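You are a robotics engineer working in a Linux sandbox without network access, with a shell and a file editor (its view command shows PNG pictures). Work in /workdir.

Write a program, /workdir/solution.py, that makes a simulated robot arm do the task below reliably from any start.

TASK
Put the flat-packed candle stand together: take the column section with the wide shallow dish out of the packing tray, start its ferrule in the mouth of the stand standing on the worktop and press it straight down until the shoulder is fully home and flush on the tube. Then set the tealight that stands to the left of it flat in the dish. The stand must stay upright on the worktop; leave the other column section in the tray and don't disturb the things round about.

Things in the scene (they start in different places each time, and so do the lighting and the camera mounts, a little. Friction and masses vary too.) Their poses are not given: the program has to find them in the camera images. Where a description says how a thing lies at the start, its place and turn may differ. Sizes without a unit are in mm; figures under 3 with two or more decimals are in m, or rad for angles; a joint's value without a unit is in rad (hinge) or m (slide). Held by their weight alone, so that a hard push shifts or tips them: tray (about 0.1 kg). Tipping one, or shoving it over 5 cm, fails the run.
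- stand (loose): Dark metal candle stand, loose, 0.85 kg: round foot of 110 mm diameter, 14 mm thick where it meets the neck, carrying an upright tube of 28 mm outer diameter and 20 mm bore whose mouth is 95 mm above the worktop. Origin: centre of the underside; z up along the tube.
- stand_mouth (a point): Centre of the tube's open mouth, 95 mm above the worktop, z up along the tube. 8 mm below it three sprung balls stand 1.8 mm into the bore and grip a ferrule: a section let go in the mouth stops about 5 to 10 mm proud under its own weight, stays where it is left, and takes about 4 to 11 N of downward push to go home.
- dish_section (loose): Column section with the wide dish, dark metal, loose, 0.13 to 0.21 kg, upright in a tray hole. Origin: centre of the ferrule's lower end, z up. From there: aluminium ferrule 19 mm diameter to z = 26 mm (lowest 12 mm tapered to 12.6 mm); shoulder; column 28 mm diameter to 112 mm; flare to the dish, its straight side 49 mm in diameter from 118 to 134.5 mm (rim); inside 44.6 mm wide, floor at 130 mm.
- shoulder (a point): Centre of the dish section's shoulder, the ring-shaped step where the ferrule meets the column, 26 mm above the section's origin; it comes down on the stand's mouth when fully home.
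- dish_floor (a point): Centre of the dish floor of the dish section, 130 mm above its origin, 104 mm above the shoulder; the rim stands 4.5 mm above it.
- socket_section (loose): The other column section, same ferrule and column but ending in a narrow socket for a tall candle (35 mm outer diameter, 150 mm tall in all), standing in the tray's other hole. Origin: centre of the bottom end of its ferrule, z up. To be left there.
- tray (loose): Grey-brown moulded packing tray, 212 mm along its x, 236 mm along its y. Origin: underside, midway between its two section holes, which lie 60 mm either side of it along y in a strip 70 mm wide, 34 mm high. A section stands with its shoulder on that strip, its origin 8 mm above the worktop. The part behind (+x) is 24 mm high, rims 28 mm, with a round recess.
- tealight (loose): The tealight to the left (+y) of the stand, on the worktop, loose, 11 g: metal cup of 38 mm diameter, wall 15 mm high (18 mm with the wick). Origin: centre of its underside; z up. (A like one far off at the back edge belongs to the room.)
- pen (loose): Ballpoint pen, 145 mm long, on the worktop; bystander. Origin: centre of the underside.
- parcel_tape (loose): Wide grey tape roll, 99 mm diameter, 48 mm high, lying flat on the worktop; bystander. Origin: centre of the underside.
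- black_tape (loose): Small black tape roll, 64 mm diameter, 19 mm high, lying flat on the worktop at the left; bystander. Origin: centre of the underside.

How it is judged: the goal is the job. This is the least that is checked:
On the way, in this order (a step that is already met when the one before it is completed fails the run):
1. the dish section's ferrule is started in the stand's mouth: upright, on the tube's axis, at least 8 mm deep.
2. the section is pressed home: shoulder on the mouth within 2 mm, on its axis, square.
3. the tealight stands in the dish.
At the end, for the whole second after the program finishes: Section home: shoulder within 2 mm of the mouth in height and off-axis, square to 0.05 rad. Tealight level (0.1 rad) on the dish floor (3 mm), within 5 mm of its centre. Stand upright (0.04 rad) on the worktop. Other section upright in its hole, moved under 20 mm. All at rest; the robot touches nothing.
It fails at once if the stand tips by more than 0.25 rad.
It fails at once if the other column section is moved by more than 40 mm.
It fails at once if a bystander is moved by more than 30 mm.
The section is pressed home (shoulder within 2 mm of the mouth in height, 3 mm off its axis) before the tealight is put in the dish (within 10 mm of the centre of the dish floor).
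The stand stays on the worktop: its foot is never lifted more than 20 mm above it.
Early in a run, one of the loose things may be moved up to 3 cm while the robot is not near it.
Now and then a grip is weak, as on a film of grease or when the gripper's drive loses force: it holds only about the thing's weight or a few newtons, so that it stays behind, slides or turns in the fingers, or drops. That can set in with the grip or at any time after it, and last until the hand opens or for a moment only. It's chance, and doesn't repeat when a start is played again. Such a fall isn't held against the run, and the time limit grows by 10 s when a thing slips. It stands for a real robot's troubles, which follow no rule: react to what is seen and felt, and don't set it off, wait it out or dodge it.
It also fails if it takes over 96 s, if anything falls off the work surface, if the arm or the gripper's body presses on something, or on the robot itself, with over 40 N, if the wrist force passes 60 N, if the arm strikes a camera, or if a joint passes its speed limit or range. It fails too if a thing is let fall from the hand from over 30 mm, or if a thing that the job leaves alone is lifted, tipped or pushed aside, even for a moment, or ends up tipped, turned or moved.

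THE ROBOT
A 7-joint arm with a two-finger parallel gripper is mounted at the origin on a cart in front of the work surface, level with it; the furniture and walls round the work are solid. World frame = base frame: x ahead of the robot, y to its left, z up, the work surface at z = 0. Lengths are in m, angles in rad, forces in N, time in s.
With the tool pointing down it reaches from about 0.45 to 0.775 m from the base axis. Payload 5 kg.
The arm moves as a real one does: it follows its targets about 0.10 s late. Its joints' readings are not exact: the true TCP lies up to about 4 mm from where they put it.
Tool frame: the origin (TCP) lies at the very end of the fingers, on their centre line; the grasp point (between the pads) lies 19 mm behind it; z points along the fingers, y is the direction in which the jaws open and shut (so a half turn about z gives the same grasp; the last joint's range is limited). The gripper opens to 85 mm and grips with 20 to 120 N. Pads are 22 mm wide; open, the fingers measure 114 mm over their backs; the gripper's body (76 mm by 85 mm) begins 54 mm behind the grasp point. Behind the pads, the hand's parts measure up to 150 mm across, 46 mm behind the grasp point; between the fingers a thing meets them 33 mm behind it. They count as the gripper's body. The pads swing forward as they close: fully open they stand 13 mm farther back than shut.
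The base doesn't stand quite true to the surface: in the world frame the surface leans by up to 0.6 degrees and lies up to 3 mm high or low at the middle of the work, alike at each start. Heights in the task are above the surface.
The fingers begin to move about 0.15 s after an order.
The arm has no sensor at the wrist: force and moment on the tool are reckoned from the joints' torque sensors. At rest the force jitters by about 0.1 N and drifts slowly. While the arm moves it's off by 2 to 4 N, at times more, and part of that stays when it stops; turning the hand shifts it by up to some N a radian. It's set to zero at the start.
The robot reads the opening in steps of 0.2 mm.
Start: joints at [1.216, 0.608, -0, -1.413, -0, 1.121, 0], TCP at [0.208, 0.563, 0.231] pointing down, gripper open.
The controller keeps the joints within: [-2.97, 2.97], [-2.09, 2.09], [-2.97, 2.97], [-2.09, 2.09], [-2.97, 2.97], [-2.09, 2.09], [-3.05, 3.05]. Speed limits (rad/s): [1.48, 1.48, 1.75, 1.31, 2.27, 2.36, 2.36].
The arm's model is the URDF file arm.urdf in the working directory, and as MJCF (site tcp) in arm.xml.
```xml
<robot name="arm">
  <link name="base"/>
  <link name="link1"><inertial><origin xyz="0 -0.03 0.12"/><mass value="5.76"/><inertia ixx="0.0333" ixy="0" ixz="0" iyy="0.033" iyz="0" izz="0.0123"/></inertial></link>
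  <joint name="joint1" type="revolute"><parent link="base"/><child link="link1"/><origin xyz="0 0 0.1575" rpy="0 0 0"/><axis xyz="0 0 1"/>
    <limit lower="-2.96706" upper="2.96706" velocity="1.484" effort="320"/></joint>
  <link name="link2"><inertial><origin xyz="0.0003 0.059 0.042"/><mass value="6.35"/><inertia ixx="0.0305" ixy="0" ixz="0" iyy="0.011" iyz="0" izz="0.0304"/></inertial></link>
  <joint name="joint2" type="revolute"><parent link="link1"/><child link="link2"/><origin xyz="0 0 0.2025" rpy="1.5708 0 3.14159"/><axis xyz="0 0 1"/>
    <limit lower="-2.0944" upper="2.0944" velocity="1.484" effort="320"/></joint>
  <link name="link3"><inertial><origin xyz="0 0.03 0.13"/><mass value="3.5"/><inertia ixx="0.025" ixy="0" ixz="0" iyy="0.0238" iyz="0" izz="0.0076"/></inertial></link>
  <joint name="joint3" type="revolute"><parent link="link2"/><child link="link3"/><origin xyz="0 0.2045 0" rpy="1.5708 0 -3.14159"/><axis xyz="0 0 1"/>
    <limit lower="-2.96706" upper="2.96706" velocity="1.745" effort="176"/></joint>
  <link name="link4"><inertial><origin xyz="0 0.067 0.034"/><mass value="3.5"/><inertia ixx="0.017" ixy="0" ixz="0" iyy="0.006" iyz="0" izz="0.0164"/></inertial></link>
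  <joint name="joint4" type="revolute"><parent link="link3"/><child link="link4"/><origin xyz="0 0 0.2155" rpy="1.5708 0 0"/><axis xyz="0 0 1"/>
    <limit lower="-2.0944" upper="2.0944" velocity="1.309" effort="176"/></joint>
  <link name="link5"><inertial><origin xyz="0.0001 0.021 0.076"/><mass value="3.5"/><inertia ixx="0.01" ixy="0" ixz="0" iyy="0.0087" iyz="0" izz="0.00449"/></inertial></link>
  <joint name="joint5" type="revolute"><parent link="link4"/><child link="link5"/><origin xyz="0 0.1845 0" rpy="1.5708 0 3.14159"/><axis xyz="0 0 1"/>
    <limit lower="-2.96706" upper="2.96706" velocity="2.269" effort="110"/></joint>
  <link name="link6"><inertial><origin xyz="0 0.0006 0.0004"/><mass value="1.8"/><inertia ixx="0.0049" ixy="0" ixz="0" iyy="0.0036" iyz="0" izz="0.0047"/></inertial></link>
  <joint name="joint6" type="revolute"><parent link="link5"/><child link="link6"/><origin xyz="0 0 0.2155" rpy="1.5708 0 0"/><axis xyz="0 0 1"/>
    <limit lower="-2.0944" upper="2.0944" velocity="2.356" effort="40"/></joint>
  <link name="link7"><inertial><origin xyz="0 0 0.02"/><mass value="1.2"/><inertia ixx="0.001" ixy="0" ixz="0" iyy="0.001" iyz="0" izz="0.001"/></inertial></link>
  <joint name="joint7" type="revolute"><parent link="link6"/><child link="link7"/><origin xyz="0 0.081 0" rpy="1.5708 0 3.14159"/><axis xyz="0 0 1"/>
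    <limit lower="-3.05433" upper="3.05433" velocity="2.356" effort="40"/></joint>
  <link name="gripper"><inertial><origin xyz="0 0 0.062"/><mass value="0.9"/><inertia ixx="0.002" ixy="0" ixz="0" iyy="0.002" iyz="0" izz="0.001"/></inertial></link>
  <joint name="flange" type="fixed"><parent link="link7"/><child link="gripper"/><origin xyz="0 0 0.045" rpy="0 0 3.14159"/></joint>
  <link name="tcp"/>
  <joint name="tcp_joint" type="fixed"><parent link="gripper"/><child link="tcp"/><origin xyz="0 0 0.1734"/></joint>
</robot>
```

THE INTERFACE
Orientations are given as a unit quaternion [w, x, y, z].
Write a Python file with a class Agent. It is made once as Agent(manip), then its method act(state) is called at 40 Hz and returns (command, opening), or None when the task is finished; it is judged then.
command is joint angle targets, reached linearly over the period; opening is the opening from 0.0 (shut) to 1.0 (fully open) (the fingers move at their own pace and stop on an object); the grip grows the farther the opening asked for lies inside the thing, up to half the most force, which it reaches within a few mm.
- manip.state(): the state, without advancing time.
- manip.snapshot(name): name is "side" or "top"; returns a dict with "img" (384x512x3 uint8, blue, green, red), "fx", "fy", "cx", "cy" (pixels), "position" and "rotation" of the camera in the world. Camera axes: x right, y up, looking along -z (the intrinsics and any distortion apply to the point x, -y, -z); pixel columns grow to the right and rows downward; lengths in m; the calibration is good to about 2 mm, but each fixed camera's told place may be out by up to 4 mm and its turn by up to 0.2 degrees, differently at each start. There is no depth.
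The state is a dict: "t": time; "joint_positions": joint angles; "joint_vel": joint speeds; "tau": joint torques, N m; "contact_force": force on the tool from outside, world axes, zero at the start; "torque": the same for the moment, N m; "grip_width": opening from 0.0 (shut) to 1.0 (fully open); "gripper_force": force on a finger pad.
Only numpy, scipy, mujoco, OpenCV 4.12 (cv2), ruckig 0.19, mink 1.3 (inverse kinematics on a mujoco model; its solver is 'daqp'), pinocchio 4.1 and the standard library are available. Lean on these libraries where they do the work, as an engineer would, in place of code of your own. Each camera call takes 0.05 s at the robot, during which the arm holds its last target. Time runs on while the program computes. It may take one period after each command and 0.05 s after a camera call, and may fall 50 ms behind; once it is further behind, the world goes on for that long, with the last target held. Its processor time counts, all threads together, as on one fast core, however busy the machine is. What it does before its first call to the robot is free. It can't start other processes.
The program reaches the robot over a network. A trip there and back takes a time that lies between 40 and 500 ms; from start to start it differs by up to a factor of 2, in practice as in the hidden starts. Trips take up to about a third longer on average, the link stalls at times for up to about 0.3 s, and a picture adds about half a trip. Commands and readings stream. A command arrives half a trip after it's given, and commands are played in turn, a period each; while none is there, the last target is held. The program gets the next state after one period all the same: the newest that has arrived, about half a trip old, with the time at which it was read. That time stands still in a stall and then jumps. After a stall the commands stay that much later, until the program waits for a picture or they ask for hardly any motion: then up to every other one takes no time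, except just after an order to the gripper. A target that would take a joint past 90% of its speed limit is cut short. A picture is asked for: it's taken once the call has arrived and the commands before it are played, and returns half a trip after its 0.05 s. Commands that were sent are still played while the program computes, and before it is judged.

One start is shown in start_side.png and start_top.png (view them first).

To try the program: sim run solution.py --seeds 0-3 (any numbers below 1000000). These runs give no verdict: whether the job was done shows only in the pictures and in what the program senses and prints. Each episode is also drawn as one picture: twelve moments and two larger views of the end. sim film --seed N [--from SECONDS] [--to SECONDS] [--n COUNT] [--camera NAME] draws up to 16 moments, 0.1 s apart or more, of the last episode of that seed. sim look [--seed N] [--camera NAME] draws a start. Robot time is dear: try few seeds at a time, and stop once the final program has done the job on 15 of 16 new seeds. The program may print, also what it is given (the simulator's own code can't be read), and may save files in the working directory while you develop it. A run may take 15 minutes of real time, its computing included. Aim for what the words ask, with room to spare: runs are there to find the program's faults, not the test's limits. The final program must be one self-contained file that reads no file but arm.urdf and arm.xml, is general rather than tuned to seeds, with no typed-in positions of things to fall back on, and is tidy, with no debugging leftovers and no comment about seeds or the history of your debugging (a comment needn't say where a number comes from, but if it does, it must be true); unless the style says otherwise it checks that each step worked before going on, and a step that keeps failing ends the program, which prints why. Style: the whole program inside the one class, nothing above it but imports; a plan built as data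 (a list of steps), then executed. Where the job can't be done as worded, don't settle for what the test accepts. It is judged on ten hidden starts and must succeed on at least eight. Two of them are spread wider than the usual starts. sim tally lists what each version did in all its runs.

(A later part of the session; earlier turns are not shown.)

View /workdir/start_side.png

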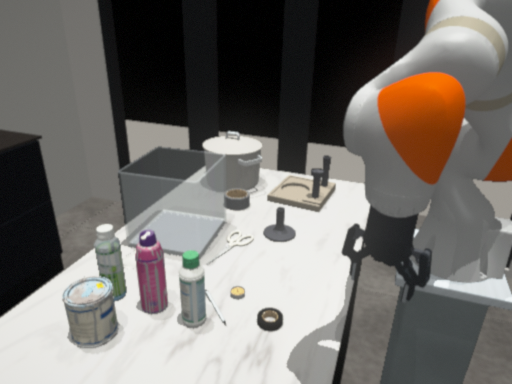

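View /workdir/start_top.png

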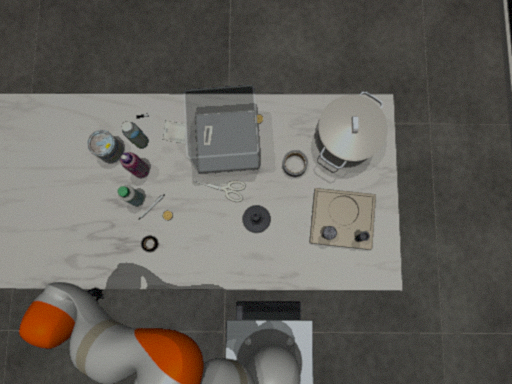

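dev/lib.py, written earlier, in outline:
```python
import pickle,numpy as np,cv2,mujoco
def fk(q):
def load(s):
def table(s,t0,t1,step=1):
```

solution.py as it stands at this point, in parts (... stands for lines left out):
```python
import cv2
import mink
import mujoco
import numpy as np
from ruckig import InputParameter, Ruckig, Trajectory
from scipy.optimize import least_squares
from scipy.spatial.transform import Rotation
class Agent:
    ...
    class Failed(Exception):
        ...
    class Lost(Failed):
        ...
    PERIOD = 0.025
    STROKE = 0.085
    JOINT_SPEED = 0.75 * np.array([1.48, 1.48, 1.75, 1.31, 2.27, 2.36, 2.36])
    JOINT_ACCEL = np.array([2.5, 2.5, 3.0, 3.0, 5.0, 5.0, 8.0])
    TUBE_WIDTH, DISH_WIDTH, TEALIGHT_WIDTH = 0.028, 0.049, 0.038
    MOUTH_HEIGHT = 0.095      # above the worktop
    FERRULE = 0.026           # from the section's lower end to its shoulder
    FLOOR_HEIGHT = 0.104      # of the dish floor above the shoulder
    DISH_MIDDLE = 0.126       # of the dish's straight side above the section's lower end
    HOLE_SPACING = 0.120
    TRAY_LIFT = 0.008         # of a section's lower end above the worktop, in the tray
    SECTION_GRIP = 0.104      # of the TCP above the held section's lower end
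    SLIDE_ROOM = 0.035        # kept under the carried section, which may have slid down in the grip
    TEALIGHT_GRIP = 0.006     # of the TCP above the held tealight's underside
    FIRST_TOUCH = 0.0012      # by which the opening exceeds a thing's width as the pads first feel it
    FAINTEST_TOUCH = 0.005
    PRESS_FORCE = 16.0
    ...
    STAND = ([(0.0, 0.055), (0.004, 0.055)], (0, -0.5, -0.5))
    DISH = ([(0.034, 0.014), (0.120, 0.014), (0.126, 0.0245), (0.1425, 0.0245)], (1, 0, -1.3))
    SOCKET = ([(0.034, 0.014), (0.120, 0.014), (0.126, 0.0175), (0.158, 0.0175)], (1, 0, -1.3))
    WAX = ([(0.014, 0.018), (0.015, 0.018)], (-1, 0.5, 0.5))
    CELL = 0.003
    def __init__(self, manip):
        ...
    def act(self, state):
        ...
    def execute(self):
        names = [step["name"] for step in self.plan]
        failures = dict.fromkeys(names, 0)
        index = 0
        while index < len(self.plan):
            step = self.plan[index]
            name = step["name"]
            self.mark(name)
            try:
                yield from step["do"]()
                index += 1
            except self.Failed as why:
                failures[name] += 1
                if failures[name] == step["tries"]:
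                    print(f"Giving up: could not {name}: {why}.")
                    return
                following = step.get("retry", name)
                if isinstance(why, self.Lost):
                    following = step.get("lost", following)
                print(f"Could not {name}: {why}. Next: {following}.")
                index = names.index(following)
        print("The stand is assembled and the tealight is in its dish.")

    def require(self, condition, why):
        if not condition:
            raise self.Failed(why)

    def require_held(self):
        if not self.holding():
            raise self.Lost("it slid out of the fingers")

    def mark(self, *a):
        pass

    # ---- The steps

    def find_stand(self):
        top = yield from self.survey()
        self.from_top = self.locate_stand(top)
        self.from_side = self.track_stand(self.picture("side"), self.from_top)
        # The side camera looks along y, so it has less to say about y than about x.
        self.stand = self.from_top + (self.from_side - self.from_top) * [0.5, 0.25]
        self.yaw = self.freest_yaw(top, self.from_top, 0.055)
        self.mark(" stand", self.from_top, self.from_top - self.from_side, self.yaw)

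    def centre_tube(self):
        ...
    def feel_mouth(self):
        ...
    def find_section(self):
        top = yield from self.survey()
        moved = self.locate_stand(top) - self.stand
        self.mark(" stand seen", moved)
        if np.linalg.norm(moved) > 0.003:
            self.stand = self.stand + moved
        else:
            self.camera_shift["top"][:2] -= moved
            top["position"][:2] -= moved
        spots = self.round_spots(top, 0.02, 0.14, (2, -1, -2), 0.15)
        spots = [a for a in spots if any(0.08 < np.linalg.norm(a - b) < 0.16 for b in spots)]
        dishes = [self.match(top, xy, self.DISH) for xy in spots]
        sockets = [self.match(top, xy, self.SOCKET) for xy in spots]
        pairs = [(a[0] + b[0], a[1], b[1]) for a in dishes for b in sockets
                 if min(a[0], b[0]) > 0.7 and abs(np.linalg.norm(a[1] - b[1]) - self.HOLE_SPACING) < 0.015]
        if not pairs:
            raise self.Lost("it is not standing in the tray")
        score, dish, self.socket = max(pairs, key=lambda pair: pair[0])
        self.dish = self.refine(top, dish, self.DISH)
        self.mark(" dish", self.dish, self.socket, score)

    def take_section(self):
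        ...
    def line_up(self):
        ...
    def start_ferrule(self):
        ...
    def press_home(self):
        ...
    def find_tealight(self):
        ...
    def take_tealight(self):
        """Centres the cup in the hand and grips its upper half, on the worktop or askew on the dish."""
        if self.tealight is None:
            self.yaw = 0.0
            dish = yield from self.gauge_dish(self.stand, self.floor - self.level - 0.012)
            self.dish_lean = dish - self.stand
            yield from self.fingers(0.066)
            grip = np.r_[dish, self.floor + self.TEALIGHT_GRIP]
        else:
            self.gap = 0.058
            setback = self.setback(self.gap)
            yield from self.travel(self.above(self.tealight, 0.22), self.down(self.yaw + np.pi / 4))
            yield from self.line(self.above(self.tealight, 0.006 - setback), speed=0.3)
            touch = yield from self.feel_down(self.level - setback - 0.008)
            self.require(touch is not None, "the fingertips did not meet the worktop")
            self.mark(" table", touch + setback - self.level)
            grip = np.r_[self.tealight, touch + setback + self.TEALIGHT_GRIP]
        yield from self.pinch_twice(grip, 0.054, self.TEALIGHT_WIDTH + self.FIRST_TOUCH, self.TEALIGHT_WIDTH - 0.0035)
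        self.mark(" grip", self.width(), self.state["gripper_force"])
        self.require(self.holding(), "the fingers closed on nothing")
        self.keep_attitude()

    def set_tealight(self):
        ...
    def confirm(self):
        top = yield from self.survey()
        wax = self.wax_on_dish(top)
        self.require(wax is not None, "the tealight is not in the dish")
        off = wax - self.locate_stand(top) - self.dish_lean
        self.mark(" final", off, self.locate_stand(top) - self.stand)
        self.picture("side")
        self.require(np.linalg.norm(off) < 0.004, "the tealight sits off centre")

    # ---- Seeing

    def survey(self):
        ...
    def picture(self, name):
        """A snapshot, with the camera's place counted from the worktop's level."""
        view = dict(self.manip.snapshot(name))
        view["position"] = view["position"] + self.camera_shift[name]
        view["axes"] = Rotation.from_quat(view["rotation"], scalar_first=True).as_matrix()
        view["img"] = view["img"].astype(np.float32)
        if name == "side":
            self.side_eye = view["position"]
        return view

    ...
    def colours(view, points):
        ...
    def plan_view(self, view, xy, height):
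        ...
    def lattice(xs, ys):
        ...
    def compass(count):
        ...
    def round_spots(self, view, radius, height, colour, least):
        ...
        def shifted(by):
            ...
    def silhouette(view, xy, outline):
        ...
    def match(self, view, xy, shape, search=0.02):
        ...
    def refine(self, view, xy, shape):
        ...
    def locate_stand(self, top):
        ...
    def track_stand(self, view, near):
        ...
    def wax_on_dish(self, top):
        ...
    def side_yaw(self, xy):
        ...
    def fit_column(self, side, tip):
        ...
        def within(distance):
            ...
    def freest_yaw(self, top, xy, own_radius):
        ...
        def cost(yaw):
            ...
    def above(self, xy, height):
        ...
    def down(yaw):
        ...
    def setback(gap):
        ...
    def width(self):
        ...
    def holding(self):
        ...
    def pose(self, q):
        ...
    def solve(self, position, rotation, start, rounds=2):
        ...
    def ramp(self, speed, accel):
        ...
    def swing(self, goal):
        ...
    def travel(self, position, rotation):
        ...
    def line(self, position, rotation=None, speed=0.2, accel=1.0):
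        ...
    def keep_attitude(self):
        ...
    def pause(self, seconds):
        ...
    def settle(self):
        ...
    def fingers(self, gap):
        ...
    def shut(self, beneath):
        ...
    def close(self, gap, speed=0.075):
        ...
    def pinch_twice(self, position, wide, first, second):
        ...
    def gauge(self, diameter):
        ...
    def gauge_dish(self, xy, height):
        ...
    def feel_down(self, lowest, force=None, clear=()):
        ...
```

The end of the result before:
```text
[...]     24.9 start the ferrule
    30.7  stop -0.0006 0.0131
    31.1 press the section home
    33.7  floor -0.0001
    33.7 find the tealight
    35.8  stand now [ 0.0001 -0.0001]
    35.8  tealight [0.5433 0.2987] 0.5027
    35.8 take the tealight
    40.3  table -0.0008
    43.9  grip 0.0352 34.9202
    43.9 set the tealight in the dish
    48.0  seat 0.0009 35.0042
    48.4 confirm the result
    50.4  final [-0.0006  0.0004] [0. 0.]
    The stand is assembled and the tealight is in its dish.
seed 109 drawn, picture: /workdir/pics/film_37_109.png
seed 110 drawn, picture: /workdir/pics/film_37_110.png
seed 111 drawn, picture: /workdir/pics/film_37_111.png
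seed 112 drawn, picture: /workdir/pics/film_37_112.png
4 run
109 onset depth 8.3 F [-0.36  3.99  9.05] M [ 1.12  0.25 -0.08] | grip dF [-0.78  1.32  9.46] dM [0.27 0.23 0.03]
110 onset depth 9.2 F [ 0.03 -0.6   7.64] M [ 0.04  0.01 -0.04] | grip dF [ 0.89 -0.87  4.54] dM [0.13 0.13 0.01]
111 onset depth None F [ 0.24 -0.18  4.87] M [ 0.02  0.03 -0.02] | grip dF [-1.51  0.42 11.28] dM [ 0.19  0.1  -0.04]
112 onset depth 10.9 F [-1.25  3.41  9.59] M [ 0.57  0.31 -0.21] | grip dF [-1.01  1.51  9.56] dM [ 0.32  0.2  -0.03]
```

```bash
cd /workdir; cp solution.py dev/marked.py; python - <<'E'
import re
s=open('solution.py').read()
s=s.replace('''    def mark(self, *a):
        pass

''','')
s=''.join(l for l in s.splitlines(True) if 'self.mark(' not in l)
open('solution.py','w').write(s)
E
cat solution.py
```

```text
import cv2
import mink
import mujoco
import numpy as np
from ruckig import InputParameter, Ruckig, Trajectory
from scipy.optimize import least_squares
from scipy.spatial.transform import Rotation


class Agent:
    """Assembles the candle stand and sets the tealight in its dish.

    The cameras alone are too coarse for the fit, so the hand first centres the stand's tube
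    between its fingers and touches its mouth. That ties both cameras to the arm's own
    coordinates, in which everything after is done. Lengths are in m, forces in N.
    """

    class Failed(Exception):
        """A step did not work; the message says why."""

    class Lost(Failed):
        """The thing being worked on is not where the step needs it."""

    PERIOD = 0.025
    STROKE = 0.085
    JOINT_SPEED = 0.75 * np.array([1.48, 1.48, 1.75, 1.31, 2.27, 2.36, 2.36])
    JOINT_ACCEL = np.array([2.5, 2.5, 3.0, 3.0, 5.0, 5.0, 8.0])

    TUBE_WIDTH, DISH_WIDTH, TEALIGHT_WIDTH = 0.028, 0.049, 0.038
    MOUTH_HEIGHT = 0.095      # above the worktop
    FERRULE = 0.026           # from the section's lower end to its shoulder
    FLOOR_HEIGHT = 0.104      # of the dish floor above the shoulder
    DISH_MIDDLE = 0.126       # of the dish's straight side above the section's lower end
    HOLE_SPACING = 0.120
    TRAY_LIFT = 0.008         # of a section's lower end above the worktop, in the tray
    SECTION_GRIP = 0.104      # of the TCP above the held section's lower end
    SLIDE_ROOM = 0.035        # kept under the carried section, which may have slid down in the grip
    TEALIGHT_GRIP = 0.006     # of the TCP above the held tealight's underside
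    FIRST_TOUCH = 0.0012      # by which the opening exceeds a thing's width as the pads first feel it
    FAINTEST_TOUCH = 0.005
    PRESS_FORCE = 16.0

    # Outline as (height above the worktop, radius), and the blue, green, red weights that show it up.
    STAND = ([(0.0, 0.055), (0.004, 0.055)], (0, -0.5, -0.5))
    DISH = ([(0.034, 0.014), (0.120, 0.014), (0.126, 0.0245), (0.1425, 0.0245)], (1, 0, -1.3))
    SOCKET = ([(0.034, 0.014), (0.120, 0.014), (0.126, 0.0175), (0.158, 0.0175)], (1, 0, -1.3))
    WAX = ([(0.014, 0.018), (0.015, 0.018)], (-1, 0.5, 0.5))
    CELL = 0.003

    def __init__(self, manip):
        cv2.setNumThreads(1)
        self.manip = manip
        model = mujoco.MjModel.from_xml_path("arm.xml")
        model.jnt_range[:] *= 0.993
        self.arm = mink.Configuration(model)
        self.tool_task = mink.FrameTask("tcp", "site", position_cost=1.0, orientation_cost=0.02)
        self.elbow_task = mink.PostureTask(model, cost=[0, 0, 0.01, 0, 0, 0, 0])
        self.elbow_task.set_target(np.zeros(7))
        self.limits = [mink.ConfigurationLimit(model)]
        self.work_area = self.lattice(np.arange(0.22, 0.9, self.CELL), np.arange(-0.65, 0.65, self.CELL))

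        # A step that fails is followed by its "retry" step (itself, if none is named), and one
        # that has lost its thing by its "lost" step, until it has used up its tries.
        self.plan = [
            dict(name="find the stand", do=self.find_stand, tries=3),
            dict(name="centre the tube", do=self.centre_tube, tries=3, retry="find the stand"),
            dict(name="feel the mouth", do=self.feel_mouth, tries=2, retry="find the stand"),
            dict(name="find the section", do=self.find_section, tries=2, lost="press the section home"),
            dict(name="take the section", do=self.take_section, tries=4, retry="find the section"),
            dict(name="line up the ferrule", do=self.line_up, tries=3, lost="find the section"),
            dict(name="start the ferrule", do=self.start_ferrule, tries=6),
            dict(name="press the section home", do=self.press_home, tries=4, lost="find the section"),
            dict(name="find the tealight", do=self.find_tealight, tries=3),
            dict(name="take the tealight", do=self.take_tealight, tries=4, retry="find the tealight"),
            dict(name="set the tealight in the dish", do=self.set_tealight, tries=4, retry="find the tealight"),
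            dict(name="confirm the result", do=self.confirm, tries=4, retry="find the tealight"),
        ]
        self.running = self.execute()

        self.camera_shift = {"top": np.zeros(3), "side": np.zeros(3)}
        self.level = 0.0            # height of the worktop at the stand
        self.clear_height = 0.18    # lowest TCP height that passes over everything in the work area
        self.proud = True           # whether the section may still stand proud of the mouth
        self.dish_lean = np.zeros(2)  # of the seated dish from the stand's foot, once it has been gauged
        self.misses = 0             # times the ferrule has landed on the rim
        self.gap = self.STROKE
        self.state = manip.state()
        self.home = np.array(self.state["joint_positions"])
        self.q = self.home.copy()
        self.aim = self.pose(self.q)[1]

    def act(self, state):
        self.state = state
        try:
            next(self.running)
        except StopIteration:
            return None
        return self.q.copy(), self.gap / self.STROKE

    def execute(self):
        names = [step["name"] for step in self.plan]
        failures = dict.fromkeys(names, 0)
        index = 0
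        while index < len(self.plan):
            step = self.plan[index]
            name = step["name"]
            try:
                yield from step["do"]()
                index += 1
            except self.Failed as why:
                failures[name] += 1
                if failures[name] == step["tries"]:
                    print(f"Giving up: could not {name}: {why}.")
                    return
                following = step.get("retry", name)
                if isinstance(why, self.Lost):
                    following = step.get("lost", following)
                print(f"Could not {name}: {why}. Next: {following}.")
                index = names.index(following)
        print("The stand is assembled and the tealight is in its dish.")

    def require(self, condition, why):
        if not condition:
            raise self.Failed(why)

    def require_held(self):
        if not self.holding():
            raise self.Lost("it slid out of the fingers")

    # ---- The steps

    def find_stand(self):
        top = yield from self.survey()
        self.from_top = self.locate_stand(top)
        self.from_side = self.track_stand(self.picture("side"), self.from_top)
        # The side camera looks along y, so it has less to say about y than about x.
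        self.stand = self.from_top + (self.from_side - self.from_top) * [0.5, 0.25]
        self.yaw = self.freest_yaw(top, self.from_top, 0.055)

    def centre_tube(self):
        """Two pinches at right angles slide the stand onto the hand's axis.

        It springs back a little after each, and the hand follows it by that much.
        """
        self.gap = self.STROKE
        hover = self.MOUTH_HEIGHT + 0.012 - self.setback(self.gap)
        yield from self.travel(self.above(self.stand, hover + 0.035), self.down(self.yaw + np.pi / 4))
        yield from self.line(self.above(self.stand, hover))
        seen = self.track_stand(self.picture("side"), self.from_side)
        moved, self.from_side = seen - self.from_side, seen
        if np.linalg.norm(moved) > 0.005:
            self.stand, self.from_top = self.stand + moved, self.from_top + moved
            yield from self.line(self.above(self.stand, hover))
        for turn in (np.pi / 4, -np.pi / 4):
            yield from self.line(self.above(self.stand, 0.06), self.down(self.yaw + turn))
            self.gap = 0.056
            yield from self.close(self.TUBE_WIDTH - 0.003)
            width = self.width()
            yield from self.fingers(0.038)
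            self.require(abs(width - self.TUBE_WIDTH) < 0.002, "the fingers did not close on the tube")
            self.stand = self.stand + (yield from self.gauge(self.TUBE_WIDTH))
            self.gap = 0.056
            yield from self.pause(0.2)

    def feel_mouth(self):
        """Finds the mouth's height, and corrects both cameras by where the stand now is."""
        yield from self.line(self.above(self.stand, self.MOUTH_HEIGHT + 0.008))
        seen = self.track_stand(self.picture("side"), self.from_side)
        top_shift = self.stand - (self.from_top + seen - self.from_side)
        self.require(np.linalg.norm(top_shift) < 0.018, "the stand is not seen where it was felt")
        yield from self.shut("the tube")
        mouth = yield from self.feel_down(self.level + self.MOUTH_HEIGHT - 0.012)
        self.require(mouth is not None, "the fingertips met nothing")
        self.mouth, self.level = mouth, mouth - self.MOUTH_HEIGHT
        self.camera_shift["side"][:2] += self.stand - seen
        self.camera_shift["top"][:2] += top_shift

    def find_section(self):
        top = yield from self.survey()
        moved = self.locate_stand(top) - self.stand
        if np.linalg.norm(moved) > 0.003:
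            self.stand = self.stand + moved
        else:
            self.camera_shift["top"][:2] -= moved
            top["position"][:2] -= moved
        spots = self.round_spots(top, 0.02, 0.14, (2, -1, -2), 0.15)
        spots = [a for a in spots if any(0.08 < np.linalg.norm(a - b) < 0.16 for b in spots)]
        dishes = [self.match(top, xy, self.DISH) for xy in spots]
        sockets = [self.match(top, xy, self.SOCKET) for xy in spots]
        pairs = [(a[0] + b[0], a[1], b[1]) for a in dishes for b in sockets
                 if min(a[0], b[0]) > 0.7 and abs(np.linalg.norm(a[1] - b[1]) - self.HOLE_SPACING) < 0.015]
        if not pairs:
            raise self.Lost("it is not standing in the tray")
        score, dish, self.socket = max(pairs, key=lambda pair: pair[0])
        self.dish = self.refine(top, dish, self.DISH)

    def take_section(self):
        """The section rocks in its hole and would be gripped askew, so its place is gauged first."""
        self.yaw = self.side_yaw(self.stand)
        self.dish = yield from self.gauge_dish(self.dish, self.TRAY_LIFT + self.SECTION_GRIP)
        yield from self.close(self.DISH_WIDTH - 0.008)
        if not self.holding() or abs(self.width() - self.DISH_WIDTH) > 0.004:
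            yield from self.fingers(0.07)
            raise self.Failed("the fingers did not close on the dish")
        self.keep_attitude()
        self.attitude = self.aim
        # From the TCP to the ferrule's tip, by way of the dish between the pads.
        self.tip = self.aim.apply([0, 0, self.SECTION_GRIP - self.DISH_MIDDLE]) - [0, 0, self.DISH_MIDDLE]

        way = self.stand - self.dish
        nearest = self.dish + way * np.clip((self.socket - self.dish) @ way / (way @ way), 0, 1)
        obstacle = self.SOCKET[0][-1][0] if np.linalg.norm(self.socket - nearest) < 0.075 else self.MOUTH_HEIGHT
        height = obstacle + self.SECTION_GRIP + self.SLIDE_ROOM
        yield from self.line(self.above(self.dish, height))
        self.require_held()
        yield from self.line(self.above(self.stand, height), speed=0.3)

    def line_up(self):
        """Looks from the side whether the section has slid or turned in the grip, and makes up for it.

        A correction stands only if the next look bears it out; if not, what was fitted was
        something behind the section.
        """
        tip, attitude, error = self.tip, self.aim, np.inf
        self.tip_known = False
        for _ in range(4):
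            target = np.r_[self.stand, self.mouth + self.SLIDE_ROOM]
            yield from self.line(target - tip, attitude)
            side = self.picture("side")
            self.require_held()
            score, shift, lean = self.fit_column(side, target - [0, 0, self.level])
            if score < 0.8 or np.linalg.norm(shift) > 0.7 * error:
                break
            if np.linalg.norm(shift[:2]) < 0.0035 and abs(shift[2]) < 0.007:
                self.tip, self.attitude, self.tip_known = tip, attitude, True
                break
            righting = Rotation.from_rotvec(-lean * (np.linalg.norm(lean) > 0.04))
            tip, attitude, error = righting.apply(tip + shift), righting * attitude, np.linalg.norm(shift)
        seen = self.track_stand(side, self.stand)
        if np.linalg.norm(seen - self.stand) > 0.006:
            self.stand = seen

    def start_ferrule(self):
        """Lowers the ferrule into the mouth as far as it goes, trying round about after a miss."""
        aside = 0.0035 * np.array([(0, 0), (0, 1), (0, -1), (1, 0), (-1, 0)][self.misses % 5])
        room = 0.01 if self.tip_known else self.SLIDE_ROOM
        yield from self.line(np.r_[self.stand + aside, self.mouth + room] - self.tip, self.attitude)
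        entry = self.mouth - self.tip[2]
        clear = [(entry - 0.019, entry - 0.004)] + [(entry + 0.002, np.inf)] * self.tip_known
        lowest = min(entry, self.mouth + self.SECTION_GRIP) - self.FERRULE - 0.006
        stop = yield from self.feel_down(lowest, self.PRESS_FORCE, clear)
        # The rim stops it dead, whereas the shoulder comes home only after the sprung balls have given.
        if stop is not None and stop > entry - 0.012 and self.give < 0.004:
            self.misses += 1
            self.tip[2], self.tip_known = self.mouth - stop, True
            yield from self.line(self.pose(self.q)[0] + [0, 0, 0.008])
            raise self.Failed("it landed on the rim")
        self.proud = stop is None or abs(stop - entry + self.FERRULE) > 0.003
        yield from self.fingers(0.064)

    def press_home(self):
        """Presses on the dish floor with shut fingertips, which also measures how far it is in."""
        floor = self.mouth + self.FLOOR_HEIGHT
        self.clear_height = 0.245
        if self.proud:
            # Part way in, the section may lean, and then wouldn't come down flush.
            yield from self.travel(self.above(self.stand, self.clear_height), self.down(self.yaw + np.pi / 4))
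            yield from self.fingers(0.08)
            squeezed = self.DISH_WIDTH - 0.005
            yield from self.pinch_twice(np.r_[self.stand, floor - 0.012], 0.075, squeezed, squeezed)
            if not self.holding():
                raise self.Lost("it is not in the stand")
            self.proud = (yield from self.feel_down(floor - 0.027, self.PRESS_FORCE)) is None
            yield from self.fingers(0.064)
        start, self.proud = floor + (0.018 if self.proud else 0.006), True
        yield from self.line(np.r_[self.stand, start])
        yield from self.shut("the dish")
        self.floor = yield from self.feel_down(floor - 0.004, self.PRESS_FORCE)
        if self.floor is None:
            raise self.Lost("it is not in the stand")
        self.require(self.floor < floor + 0.0009, f"it stands {(self.floor - floor) * 1000:.1f} mm proud")

    def find_tealight(self):
        top = yield from self.survey()
        self.stand = self.locate_stand(top)
        self.tealight = None
        if self.wax_on_dish(top) is None:
< truncated lines 288-399 >
...near xy."""
        outline, colour = shape
        cell = 0.002
        centres, radii = self.silhouette(view, xy, outline)
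        margin = round(search / cell)
        half = margin + round((np.abs(centres - xy).max(1) + radii + 0.012).max() / cell)
        ticks = np.arange(-half, half + 1) * cell
        grid = xy + self.lattice(ticks, ticks)
        shade = self.plan_view(view, grid, outline[-1][0]) @ np.float32(colour)
        outside = (np.linalg.norm(grid[margin:-margin, margin:-margin, None] - centres, axis=-1) - radii).min(-1)
        template = np.clip(0.5 - outside / 0.006, 0, 1).astype(np.float32)
        score = cv2.matchTemplate(shade, template, cv2.TM_CCOEFF_NORMED, mask=np.float32(outside < 0.012))
        score = np.nan_to_num(score, posinf=0)
        return score.max(), xy + (np.array(np.unravel_index(score.argmax(), score.shape)) - margin) * cell

    def refine(self, view, xy, shape):
        """Fits a shape's silhouette to the edges round it, to a fraction of a pixel."""
        outline, colour = shape
        across = np.linspace(-0.006, 0.006, 13)
        for _ in range(3):
            centres, radii = self.silhouette(view, xy, outline)
            normals = np.tile(self.compass(48), (len(radii), 1))
            points = np.repeat(centres, 48, 0) + np.repeat(radii, 48)[:, None] * normals
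            outermost = (np.linalg.norm(points[:, None] - centres, axis=-1) - radii).min(1) > -1e-6
            points, normals = points[outermost], normals[outermost]
            rays = points[:, None] + normals[:, None] * across[:, None]
            shade = self.plan_view(view, rays, outline[-1][0]) @ np.float32(colour)
            inner, outer = shade[:, :2].mean(1), shade[:, -2:].mean(1)
            contrast = np.maximum(inner - outer, 1e-3)
            edge = (np.clip((shade - outer[:, None]) / contrast[:, None], 0, 1).mean(1) - 0.5) * 0.013
            weight = np.minimum(contrast / np.percentile(contrast, 70), 1)
            design = np.c_[normals, np.ones(len(normals))]
            fit = least_squares(lambda p: weight * (design @ p - edge), np.zeros(3), loss="cauchy", f_scale=0.0006)
            xy = xy + fit.x[:2]
        return xy

    def locate_stand(self, top):
        spots = self.round_spots(top, 0.055, 0.002, self.STAND[1], 0.2)
        self.require(spots, "the stand is not to be seen")
        return self.refine(top, spots[0], self.STAND)

    def track_stand(self, view, near):
        return self.refine(view, self.match(view, near, self.STAND, 0.045)[1], self.STAND)

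    def wax_on_dish(self, top):
        """Where the tealight is seen on top of the assembled stand, or None."""
        outline, colour = self.WAX
        wax = [(z + self.MOUTH_HEIGHT + self.FLOOR_HEIGHT, radius) for z, radius in outline], colour
        score, xy = self.match(top, self.stand, wax)
        return self.refine(top, xy, wax) if score > 0.8 else None

    def side_yaw(self, xy):
        """The hand's yaw that lines its jaws up with the side camera's line of sight."""
        toward = self.side_eye[:2] - xy
        return np.arctan2(-toward[0], toward[1])

    def fit_column(self, side, tip):
        """Fits the lower end of the held column, whose tip should be at `tip`, in the side picture.

        Returns the fit's correlation, the tip's shift from there, and the section's lean as a
        rotation vector, both as far as they show across the line of sight.
        """
        toward = side["position"] - tip
        sag = 0.012 * toward[2] / np.linalg.norm(toward[:2])   # the shoulder's near edge shows lower
        toward = np.r_[toward[:2], 0] / np.linalg.norm(toward[:2])
        across = np.cross([0, 0, 1], toward)
        pivot = tip + [0, 0, self.DISH_MIDDLE]
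        cell, play, slide = 0.001, 0.002, (-0.028, 0.012)

        def within(distance):
            return np.clip(0.5 + distance / 0.005, 0, 1)

        up, out = np.moveaxis(self.lattice(np.arange(-0.028, 0.034, cell), np.arange(-0.021, 0.0211, cell)), -1, 0)
        column = within(up) * within(0.014 - abs(out))
        ferrule = within(up + self.FERRULE - sag / 2) * within(np.interp(up, [-0.026, -0.014], [0.0063, 0.0095]) - abs(out))
        # Depending on the light, the aluminium shows anything from bright to nearly as dark as the column.
        templates = [np.float32(np.maximum(column, shade * ferrule)) for shade in (0.1, 0.4, 0.7)]
        window = self.lattice(np.arange(up.min() + slide[0], up.max() + slide[1], cell) + self.FERRULE - self.DISH_MIDDLE - sag,
                              np.arange(out.min() - play, out.max() + play + cell / 2, cell))
        fits = []
        for angle in np.linspace(-0.3, 0.3, 61):
            axes = Rotation.from_rotvec(angle * toward).apply([[0, 0, 1], across])
            darkness = -np.log(self.colours(side, pivot + window @ axes)[..., 2] + 10)
            darkness -= 0.8 * darkness[:, np.r_[-3:3]].mean(1, keepdims=True)   # tones down edges behind it
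            score = np.max([cv2.matchTemplate(darkness, t, cv2.TM_CCOEFF_NORMED) for t in templates], axis=0)
            row, place = np.unravel_index(score.argmax(), score.shape)
            seen = pivot + np.array([slide[0] + row * cell - self.DISH_MIDDLE, place * cell - play]) @ axes
            fits.append((score.max(), seen - tip, angle * toward))
        return max(fits, key=lambda fit: fit[0])

    def freest_yaw(self, top, xy, own_radius):
        """The middle of the quarter turn of the hand at xy that keeps clearest of things round about."""
        ticks = np.arange(-0.12, 0.12, 0.004)
        around = self.lattice(ticks, ticks)
        shade = np.log(self.plan_view(top, xy + around, 0.015) + 10)
        shade -= np.percentile(shade, 70, axis=(0, 1))
        clutter = np.clip(np.abs(shade.mean(-1)) + 3 * np.ptp(shade, axis=-1) - 0.18, 0, 1)
        clutter[np.linalg.norm(around, axis=-1) < own_radius + 0.012] = 0

        def cost(yaw):
            jaw = np.array([np.sin(yaw), -np.cos(yaw)])
            knuckles = np.clip(around @ jaw, -0.06, 0.06)[..., None] * jaw
            return (clutter * np.exp(-(np.linalg.norm(around - knuckles, axis=-1) / 0.03) ** 2)).sum()

        bearing = np.arctan2(xy[1], xy[0])
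        turns = np.linspace(-np.pi / 4, np.pi / 4, 5)
        return bearing + min(np.linspace(-np.pi / 2, np.pi / 2, 13),
                             key=lambda turn: np.mean([cost(bearing + turn + t) for t in turns]) + 0.5 * abs(turn))

    # ---- Moving and feeling

    def above(self, xy, height):
        return np.r_[xy, self.level + height]

    @staticmethod
    def down(yaw):
        return Rotation.from_euler("xz", [np.pi, yaw])

    @staticmethod
    def setback(gap):
        """How far the fingertips stand behind the TCP at an opening: they swing on an arc."""
        return 0.0572 - np.sqrt(0.0575 ** 2 - (gap / 2 - 0.0055) ** 2)

    def width(self):
        return self.state["grip_width"] * self.STROKE

    def holding(self):
        return self.state["gripper_force"] > self.FAINTEST_TOUCH

    def pose(self, q):
        self.arm.update(q)
        frame = self.arm.get_transform_frame_to_world("tcp", "site")
        return frame.translation().copy(), Rotation.from_matrix(frame.rotation().as_matrix())

    def solve(self, position, rotation, start, rounds=2):
        self.arm.update(start)
        self.tool_task.set_target(mink.SE3.from_rotation_and_translation(mink.SO3.from_matrix(rotation.as_matrix()), position))
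        for _ in range(rounds):
            step = mink.solve_ik(self.arm, [self.tool_task, self.elbow_task], 1.0, "daqp", damping=1e-8, limits=self.limits)
            self.arm.integrate_inplace(step / max(1.0, np.abs(step).max() / 0.3), 1.0)
        return self.arm.q.copy()

    def ramp(self, speed, accel):
        """Jerk-limited progress from 0 to 1, one value a period."""
        wish, path = InputParameter(1), Trajectory(1)
        wish.current_position, wish.target_position = [0.0], [1.0]
        wish.max_velocity, wish.max_acceleration, wish.max_jerk = [speed], [accel], [10 * accel]
        Ruckig(1).calculate(wish, path)
        times = np.arange(self.PERIOD, path.duration + self.PERIOD, self.PERIOD)
        return [path.at_time(min(t, path.duration))[0][0] for t in times]

    def swing(self, goal):
        start = self.q
        span = np.abs(goal - start) + 1e-3
        for share in self.ramp((self.JOINT_SPEED / span).min(), (self.JOINT_ACCEL / span).min()):
            self.q = start + share * (goal - start)
            yield

    def travel(self, position, rotation):
        self.aim = rotation
        guess = np.r_[np.arctan2(position[1], position[0]), self.home[1:]]
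        yield from self.swing(self.solve(position, rotation, guess, 25))

    def line(self, position, rotation=None, speed=0.2, accel=1.0):
        start, facing = self.pose(self.q)[0], self.aim
        self.aim = facing if rotation is None else rotation
        turn = (self.aim * facing.inv()).as_rotvec()
        length = np.linalg.norm(position - start) + 1e-4
        angle = np.linalg.norm(turn) + 1e-3
        for share in self.ramp(min(speed / length, 1.7 / angle), min(accel / length, 8 / angle)):
            self.q = self.solve(start + share * (position - start), Rotation.from_rotvec(share * turn) * facing, self.q)
            yield

    def keep_attitude(self):
        """Close to its base the arm can't point the hand quite down; a thing gripped so stays
        upright only if the hand keeps that lean."""
        self.aim = self.pose(self.q)[1]

    def pause(self, seconds):
        """Holds the targets, and returns the states read meanwhile."""
        states = []
        for _ in range(round(seconds / self.PERIOD)):
            yield
            states.append(self.state)
        return states

    def settle(self):
        for _ in range(60):
            if np.abs(self.state["joint_positions"] - self.q).max() < 0.0015:
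                return
            yield

    def fingers(self, gap):
        """Orders an opening and waits until it is reached or the fingers rest on something.

        Returns the states read meanwhile.
        """
        opening, self.gap = gap > self.width(), gap
        states = []
        for waited in np.arange(0, 2, self.PERIOD):
            yield
            states.append(self.state)
            earlier = [s["grip_width"] for s in states if s["t"] < self.state["t"] - 0.1]
            still = earlier and abs(earlier[-1] - self.state["grip_width"]) < 0.004
            gripping = still and self.state["gripper_force"] > (10 if waited < 1 else 0)
            if self.width() > gap - 0.004 if opening else gripping or self.width() < gap + 0.0003:
                break
        return states

    def shut(self, beneath):
        """Shuts the fingers just above a thing, and lets go again if they catch it."""
        yield from self.fingers(0.0)
        if self.holding():
            yield from self.fingers(0.064)
            raise self.Failed(f"the fingers caught {beneath}")

    def close(self, gap, speed=0.075):
        """Closes gently, once the arm has caught up, and returns the states read meanwhile."""
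        states = yield from self.pause(0.125)
        for self.gap in np.arange(self.gap, gap, -speed * self.PERIOD):
            yield
            states.append(self.state)
        return states + (yield from self.fingers(gap))

    def pinch_twice(self, position, wide, first, second):
        """Centres a light round thing by closing on it twice, a quarter turn apart, and stays closed."""
        yield from self.line(position, self.down(self.yaw + np.pi / 4))
        yield from self.close(first)
        yield from self.fingers(wide)
        yield from self.line(position, self.down(self.yaw - np.pi / 4))
        yield from self.close(second)

    def gauge(self, diameter):
        """How far a round thing between the fingers stands off the hand's axis, along the jaws.

        The fingers close to just short of it: the opening at the first touch tells how far,
        and the moment on the wrist tells to which side.
        """
        width = diameter + self.FIRST_TOUCH
        states = yield from self.close(width + 0.0008, speed=0.033)
        states += yield from self.pause(0.125)
        pad = np.array([s["gripper_force"] for s in states])
        first = np.argmax(pad > self.FAINTEST_TOUCH)
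        if first == 0:
            return np.zeros(2)
        jaw = self.aim.apply([0, 1, 0])
        moment = np.array([s["torque"] @ np.cross(jaw, [0, 0, 1]) for s in states])
        side = np.sign(pad @ (moment - moment[max(first - 8, 0):first].mean()))
        opening = (states[first - 1]["grip_width"] + states[first]["grip_width"]) / 2 * self.STROKE
        return side * (opening - width) / 2 * jaw[:2]

    def gauge_dish(self, xy, height):
        """Gauges the dish near xy in two directions, ends centred on it, and returns its place."""
        self.gap = 0.075
        yield from self.travel(self.above(xy, self.clear_height), self.down(self.yaw - np.pi / 2))
        for turn in (-np.pi / 2, 0):
            yield from self.line(self.above(xy, height), self.down(self.yaw + turn))
            self.gap = 0.068
            xy = xy + (yield from self.gauge(self.DISH_WIDTH))
            if turn:
                self.gap = 0.068
                yield from self.pause(0.15)
        yield from self.line(self.above(xy, height))
        return xy

    def feel_down(self, lowest, force=None, clear=()):
        """Lowers the hand until a pad touches, or until it is resisted with the given force.

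        Returns the TCP's height then, or None if it got to `lowest`. However late the readings
        come, the target never leads them by more than a hard stop can take; the arm is softer,
        and the lead longer, the farther it reaches. Between the pairs of heights in `clear` no
        hard stop is expected, and the hand goes faster for as long as it feels nothing.
        """
        yield from self.settle()
        rest = self.state["contact_force"][2]
        goal = self.pose(self.q)[0]
        lead = 0.0024 * np.linalg.norm(goal[:2])
        unloaded = goal[2]
        while True:
            height = self.pose(self.state["joint_positions"])[0][2]
            load = self.state["contact_force"][2] - rest
            unloaded = height if load < 3.0 else unloaded
            self.give = unloaded - height
            if self.holding() if force is None else load > force:
                self.q = self.solve(np.r_[goal[:2], height + 0.0003], self.aim, self.q)
                return height
            if height < lowest + 0.0006:
                return None
            allowed = height - lead
            for low, high in clear:
                if low < height < high and load < 4.0:
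                    allowed = max(height - 0.006, low - lead)
            goal[2] = max(min(goal[2], allowed), goal[2] - 0.02 * self.PERIOD, lowest)
            self.q = self.solve(goal, self.aim, self.q)
            yield
```

```bash
cd /workdir; python - <<'E'
s=open('dev/marked.py').read()
def cut(a,b,new):
    global s
    i=s.index(a); j=s.index(b,i); s=s[:i]+new+s[j:]
def rep(a,b):
    global s
    assert a in s,a
    s=s.replace(a,b)
rep('''            dict(name="find the section"''','''            dict(name="align the top camera", do=self.align_top_camera, tries=3),
            dict(name="find the section"''')
cut("    def find_section","        spots = self.round_spots(top, 0.02",'''    def align_top_camera(self):
        """Trims the correction by a direct look at the stand, unless that has been moved since."""
        top = yield from self.survey()
        error = self.locate_stand(top) - self.stand
        self.mark(" stand seen", error)
        if np.linalg.norm(error) < 0.005:
            self.camera_shift["top"][:2] -= error

    def find_section(self):
        """Tells the two sections apart by fitting both silhouettes, a hole's spacing apart."""
        top = yield from self.survey()
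        self.stand = self.locate_stand(top)
''')
rep("score, dish, self.socket = max","_, dish, self.socket = max"); rep("self.dish, self.socket, score)","self.dish, self.socket)")
cut("        self.camera_shift = {","        self.gap = self.STROKE\n        self.state",'''        self.camera_shift = {"top": np.zeros(3), "side": np.zeros(3)}
        self.level = 0.0              # height of the worktop at the stand
        self.clear_height = 0.18      # TCP height that passes over everything in the work area
        self.proud = True             # whether the section may still stand proud of the mouth
        self.dish_lean = np.zeros(2)  # of the seated dish from the stand's foot, once it has been gauged
        self.misses = 0               # times the ferrule has landed on the rim
        self.give = 0.0               # how far the last descent went on against resistance
''')
rep("    HOLE_SPACING = 0.120\n","    HOLE_SPACING = 0.120      # between the two sections in the tray\n")
rep("    FAINTEST_TOUCH = 0.005\n    PRESS_FORCE = 16.0\n","    FAINTEST_TOUCH = 0.005    # force on a pad that counts as contact\n    PRESS_FORCE = 16.0        # well over what the sprung balls hold\n")
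rep("    CELL = 0.003\n","    CELL = 0.003              # of the map of the work area that is searched\n")
rep('''            if self.holding() if force is None else load > force:
''','''            if load > force or (pads_free and self.holding()):
''')
rep("def feel_down(self, lowest, force=None, clear=()):","def feel_down(self, lowest, force=8.0, clear=(), pads_free=False):")
rep('"""Lowers the hand until a pad touches, or until it is resisted with the given force.','"""Lowers the hand until it is resisted with `force` or, with `pads_free`, a pad touches.')
rep("self.feel_down(self.level + self.MOUTH_HEIGHT - 0.012)","self.feel_down(self.level + self.MOUTH_HEIGHT - 0.012, pads_free=True)")
rep("self.feel_down(self.level - setback - 0.008)","self.feel_down(self.level - setback - 0.008, pads_free=True)")
cut("            if load > force or","            allowed = height - lead",'''            stopped = load > force or (pads_free and self.holding())
            if stopped or height < lowest:
                self.q = self.solve(np.r_[goal[:2], height + 0.0003], self.aim, self.q)
                return height if stopped else None
''')
rep("goal[2] - 0.02 * self.PERIOD, lowest)","goal[2] - 0.02 * self.PERIOD)")
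rep('''            if self.width() > gap - 0.004 if opening else gripping or self.width() < gap + 0.0003:
''','''            reached = self.width() > gap - 0.004 if opening else self.width() < gap + 0.0003
            if reached or (gripping and not opening):
''')
rep('''        self.tool_task.set_target(mink.SE3.from_rotation_and_translation(mink.SO3.from_matrix(rotation.as_matrix()), position))
''','''        facing = mink.SO3.from_matrix(rotation.as_matrix())
        self.tool_task.set_target(mink.SE3.from_rotation_and_translation(facing, position))
        tasks = [self.tool_task, self.elbow_task]
''')
rep("self.arm, [self.tool_task, self.elbow_task], 1.0","self.arm, tasks, 1.0")
rep('''        ferrule = within(up + self.FERRULE - sag / 2) * within(np.interp(up, [-0.026, -0.014], [0.0063, 0.0095]) - abs(out))
''','''        taper = np.interp(up, [-0.026, -0.014], [0.0063, 0.0095])
        ferrule = within(up + self.FERRULE - sag / 2) * within(taper - abs(out))
''')
rep('''        window = self.lattice(np.arange(up.min() + slide[0], up.max() + slide[1], cell) + self.FERRULE - self.DISH_MIDDLE - sag,
''','''        shoulder = self.FERRULE - self.DISH_MIDDLE - sag
        window = self.lattice(np.arange(up.min() + slide[0], up.max() + slide[1], cell) + shoulder,
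''')
rep('''    def travel(self, position, rotation):
''','''    def travel(self, position, rotation):
        """Moves to a pose along a straight line in joint space."""
''')
rep('''    def line(self, position, rotation=None, speed=0.2, accel=1.0):
''','''    def line(self, position, rotation=None, speed=0.2, accel=1.0):
        """Moves the TCP along a straight line, turning the hand meanwhile if a rotation is given."""
''')
rep('''    def settle(self):
''','''    def settle(self):
        """Waits until the readings have caught up with the target."""
''')
rep('''        """Closes gently, once the arm has caught up, and returns the states read meanwhile."""''','''        """Closes gently, after giving the arm time to arrive, and returns the states read meanwhile."""''')
rep('''        """A snapshot, with the camera's place counted from the worktop's level."""''','''        """A snapshot, with the camera's place corrected by what has been felt."""''')
rep('''        self.picture("side")
        self.require(np.linalg.norm(off)''','''        self.require(np.linalg.norm(off)''')
rep('''        self.require(np.linalg.norm(off) < 0.004, "the tealight sits off centre")
''','''        self.require(np.linalg.norm(off) < 0.004, "the tealight sits off centre")
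        proud = self.floor - self.mouth - self.FLOOR_HEIGHT
        print(f"Done: the shoulder felt {proud * 1000:+.1f} mm from home, "
              f"and the tealight is seen {np.linalg.norm(off) * 1000:.1f} mm off centre.")
''')
rep('''        print("The stand is assembled and the tealight is in its dish.")
''','')
open('dev/marked.py','w').write(s)
E
cat > dev/strip.py <<'E'
s=open('/workdir/dev/marked.py').read().replace('''    def mark(self, *a):
        pass

''','')
open('/workdir/solution.py','w').write(''.join(l for l in s.splitlines(True) if 'self.mark(' not in l))
E
python dev/strip.py; sed -n '/def find_tealight/,/def silhouette/p' solution.py; awk 'length>120' solution.py | wc -l; wc -l solution.py
cat > dev/byst.py <<'E'
import sys; sys.path.insert(0,'dev')
from lib import *
exec(open('solution.py').read())
class M:
    def state(s): return dict(joint_positions=np.array([1.216,.608,0,-1.413,0,1.121,0]))
A=Agent(M()); np.set_printoptions(precision=1,suppress=True)
for s in sys.argv[1:]:
    P=[dict(r[3],img=r[3]['img'].astype(np.float32)) for r in load(s) if r[0]=='pic' and r[2]=='top']; a,b=P[1],P[-1]; a['position']=b['position']
    sp=A.round_spots(b,.02,.14,(2,-1,-2),.15); sc,xy=max((A.match(b,p,A.SOCKET) for p in sp),key=lambda x:x[0])
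    print(s,'socket moved',(A.refine(b,xy,A.SOCKET)-A.refine(a,xy,A.SOCKET))*1e3)
E
python dev/byst.py 102 103 105 106 107 108 109 110 111 112
```

```text
    def find_tealight(self):
        top = yield from self.survey()
        self.stand = self.locate_stand(top)
        self.tealight = None
        if self.wax_on_dish(top) is None:
            spots = self.round_spots(top, 0.018, 0.014, self.WAX[1], 0.18)
            self.require(spots, "it is not to be seen upright within reach")
            self.tealight = self.refine(top, spots[0], self.WAX)
            self.require(np.linalg.norm(self.tealight - self.stand) > 0.08, "it lies too close to the column for the hand")
            self.yaw = self.freest_yaw(top, self.tealight, self.TEALIGHT_WIDTH / 2)

    def take_tealight(self):
        """Centres the cup in the hand and grips its upper half, on the worktop or askew on the dish."""
        if self.tealight is None:
            self.yaw = 0.0
            dish = yield from self.gauge_dish(self.stand, self.floor - self.level - 0.012)
            self.dish_lean = dish - self.stand
            yield from self.fingers(0.066)
            grip = np.r_[dish, self.floor + self.TEALIGHT_GRIP]
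        else:
            self.gap = 0.058
            setback = self.setback(self.gap)
            yield from self.travel(self.above(self.tealight, 0.22), self.down(self.yaw + np.pi / 4))
            yield from self.line(self.above(self.tealight, 0.006 - setback), speed=0.3)
            touch = yield from self.feel_down(self.level - setback - 0.008, pads_free=True)
            self.require(touch is not None, "the fingertips did not meet the worktop")
            grip = np.r_[self.tealight, touch + setback + self.TEALIGHT_GRIP]
        yield from self.pinch_twice(grip, 0.054, self.TEALIGHT_WIDTH + self.FIRST_TOUCH, self.TEALIGHT_WIDTH - 0.0035)
        self.require(self.holding(), "the fingers closed on nothing")
        self.keep_attitude()

    def set_tealight(self):
        seat = np.r_[self.stand + self.dish_lean, self.floor + self.TEALIGHT_GRIP]
        yield from self.line(np.r_[self.pose(self.q)[0][:2], seat[2] + 0.018], speed=0.3)
        self.require_held()
        yield from self.line(seat + [0, 0, 0.018], speed=0.3)
        yield from self.line(seat + [0, 0, 0.005])
        yield from self.settle()
        self.require_held()
        stop = yield from self.feel_down(seat[2] - 0.003, 3.0)
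        yield from self.fingers(0.052)
        self.require(stop is None or stop < seat[2] + 0.0025, "it met the dish's rim")

    def confirm(self):
        top = yield from self.survey()
        wax = self.wax_on_dish(top)
        self.require(wax is not None, "the tealight is not in the dish")
        off = wax - self.locate_stand(top) - self.dish_lean
        self.require(np.linalg.norm(off) < 0.004, "the tealight sits off centre")
        proud = self.floor - self.mouth - self.FLOOR_HEIGHT
        print(f"Done: the shoulder felt {proud * 1000:+.1f} mm from home, "
              f"and the tealight is seen {np.linalg.norm(off) * 1000:.1f} mm off centre.")

    # ---- Seeing

    def survey(self):
        """Takes the empty hand out of the cameras' way and returns the picture from above."""
        if np.abs(self.q - self.home).max() > 1e-3:
            here = self.pose(self.q)[0]
            yield from self.line(np.maximum(here, self.above(here[:2], self.clear_height)), speed=0.3, accel=1.5)
            yield from self.swing(self.home)
        return self.picture("top")

    def picture(self, name):
        """A snapshot, with the camera's place corrected by what has been felt."""
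        view = dict(self.manip.snapshot(name))
        view["position"] = view["position"] + self.camera_shift[name]
        view["axes"] = Rotation.from_quat(view["rotation"], scalar_first=True).as_matrix()
        view["img"] = view["img"].astype(np.float32)
        if name == "side":
            self.side_eye = view["position"]
        return view

    @staticmethod
    def colours(view, points):
        p = (points - view["position"]) @ view["axes"]
        u = view["cx"] - view["fx"] * p[..., 0] / p[..., 2]
        v = view["cy"] + view["fy"] * p[..., 1] / p[..., 2]
        return cv2.remap(view["img"], u.astype(np.float32), v.astype(np.float32), cv2.INTER_LINEAR)

    def plan_view(self, view, xy, height):
        return self.colours(view, np.dstack([xy, np.full(xy.shape[:2], height)]))

    @staticmethod
    def lattice(xs, ys):
        return np.stack(np.meshgrid(xs, ys, indexing="ij"), -1)

    @staticmethod
    def compass(count):
        angles = np.arange(count) * 2 * np.pi / count
        return np.c_[np.cos(angles), np.sin(angles)]

    def round_spots(self, view, radius, height, colour, least):
        """Places within reach where a disc stands out on nearly all sides, best first."""
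        shade = np.log(self.plan_view(view, self.work_area, height) + 10) @ np.float32(colour)
        shade = cv2.GaussianBlur(shade, (0, 0), 0.8)

        def shifted(by):
            matrix = np.float32([[1, 0, -by[1] / self.CELL], [0, 1, -by[0] / self.CELL]])
            return cv2.warpAffine(shade, matrix, shade.shape[::-1], borderMode=cv2.BORDER_REPLICATE)

        contrast = [np.minimum(shifted(u * (radius - 0.005)), shifted(u * radius * 0.4)) - shifted(u * (radius + 0.006))
                    for u in self.compass(16)]
        score = np.sort(np.dstack(contrast))[..., 2:10].mean(-1)
        reach = np.linalg.norm(self.work_area, axis=-1)
        peak = (score == cv2.dilate(score, np.ones((11, 11)))) & (score > least) & (reach > 0.36) & (reach < 0.8)
        return list(self.work_area[peak][np.argsort(-score[peak])[:8]])

    @staticmethod
    def silhouette(view, xy, outline):
1
706 solution.py
102 socket moved [-0.3  0.3]
103 socket moved [-0.1  0.2]
105 socket moved [0.  0.2]
106 socket moved [ 0.  -0.3]
107 socket moved [-0.3  0.2]
108 socket moved [-0.1  0.1]
109 socket moved [0.  0.1]
110 socket moved [0.1 0.1]
111 socket moved [-0.1  0. ]
112 socket moved [-0.3  0.1]
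```

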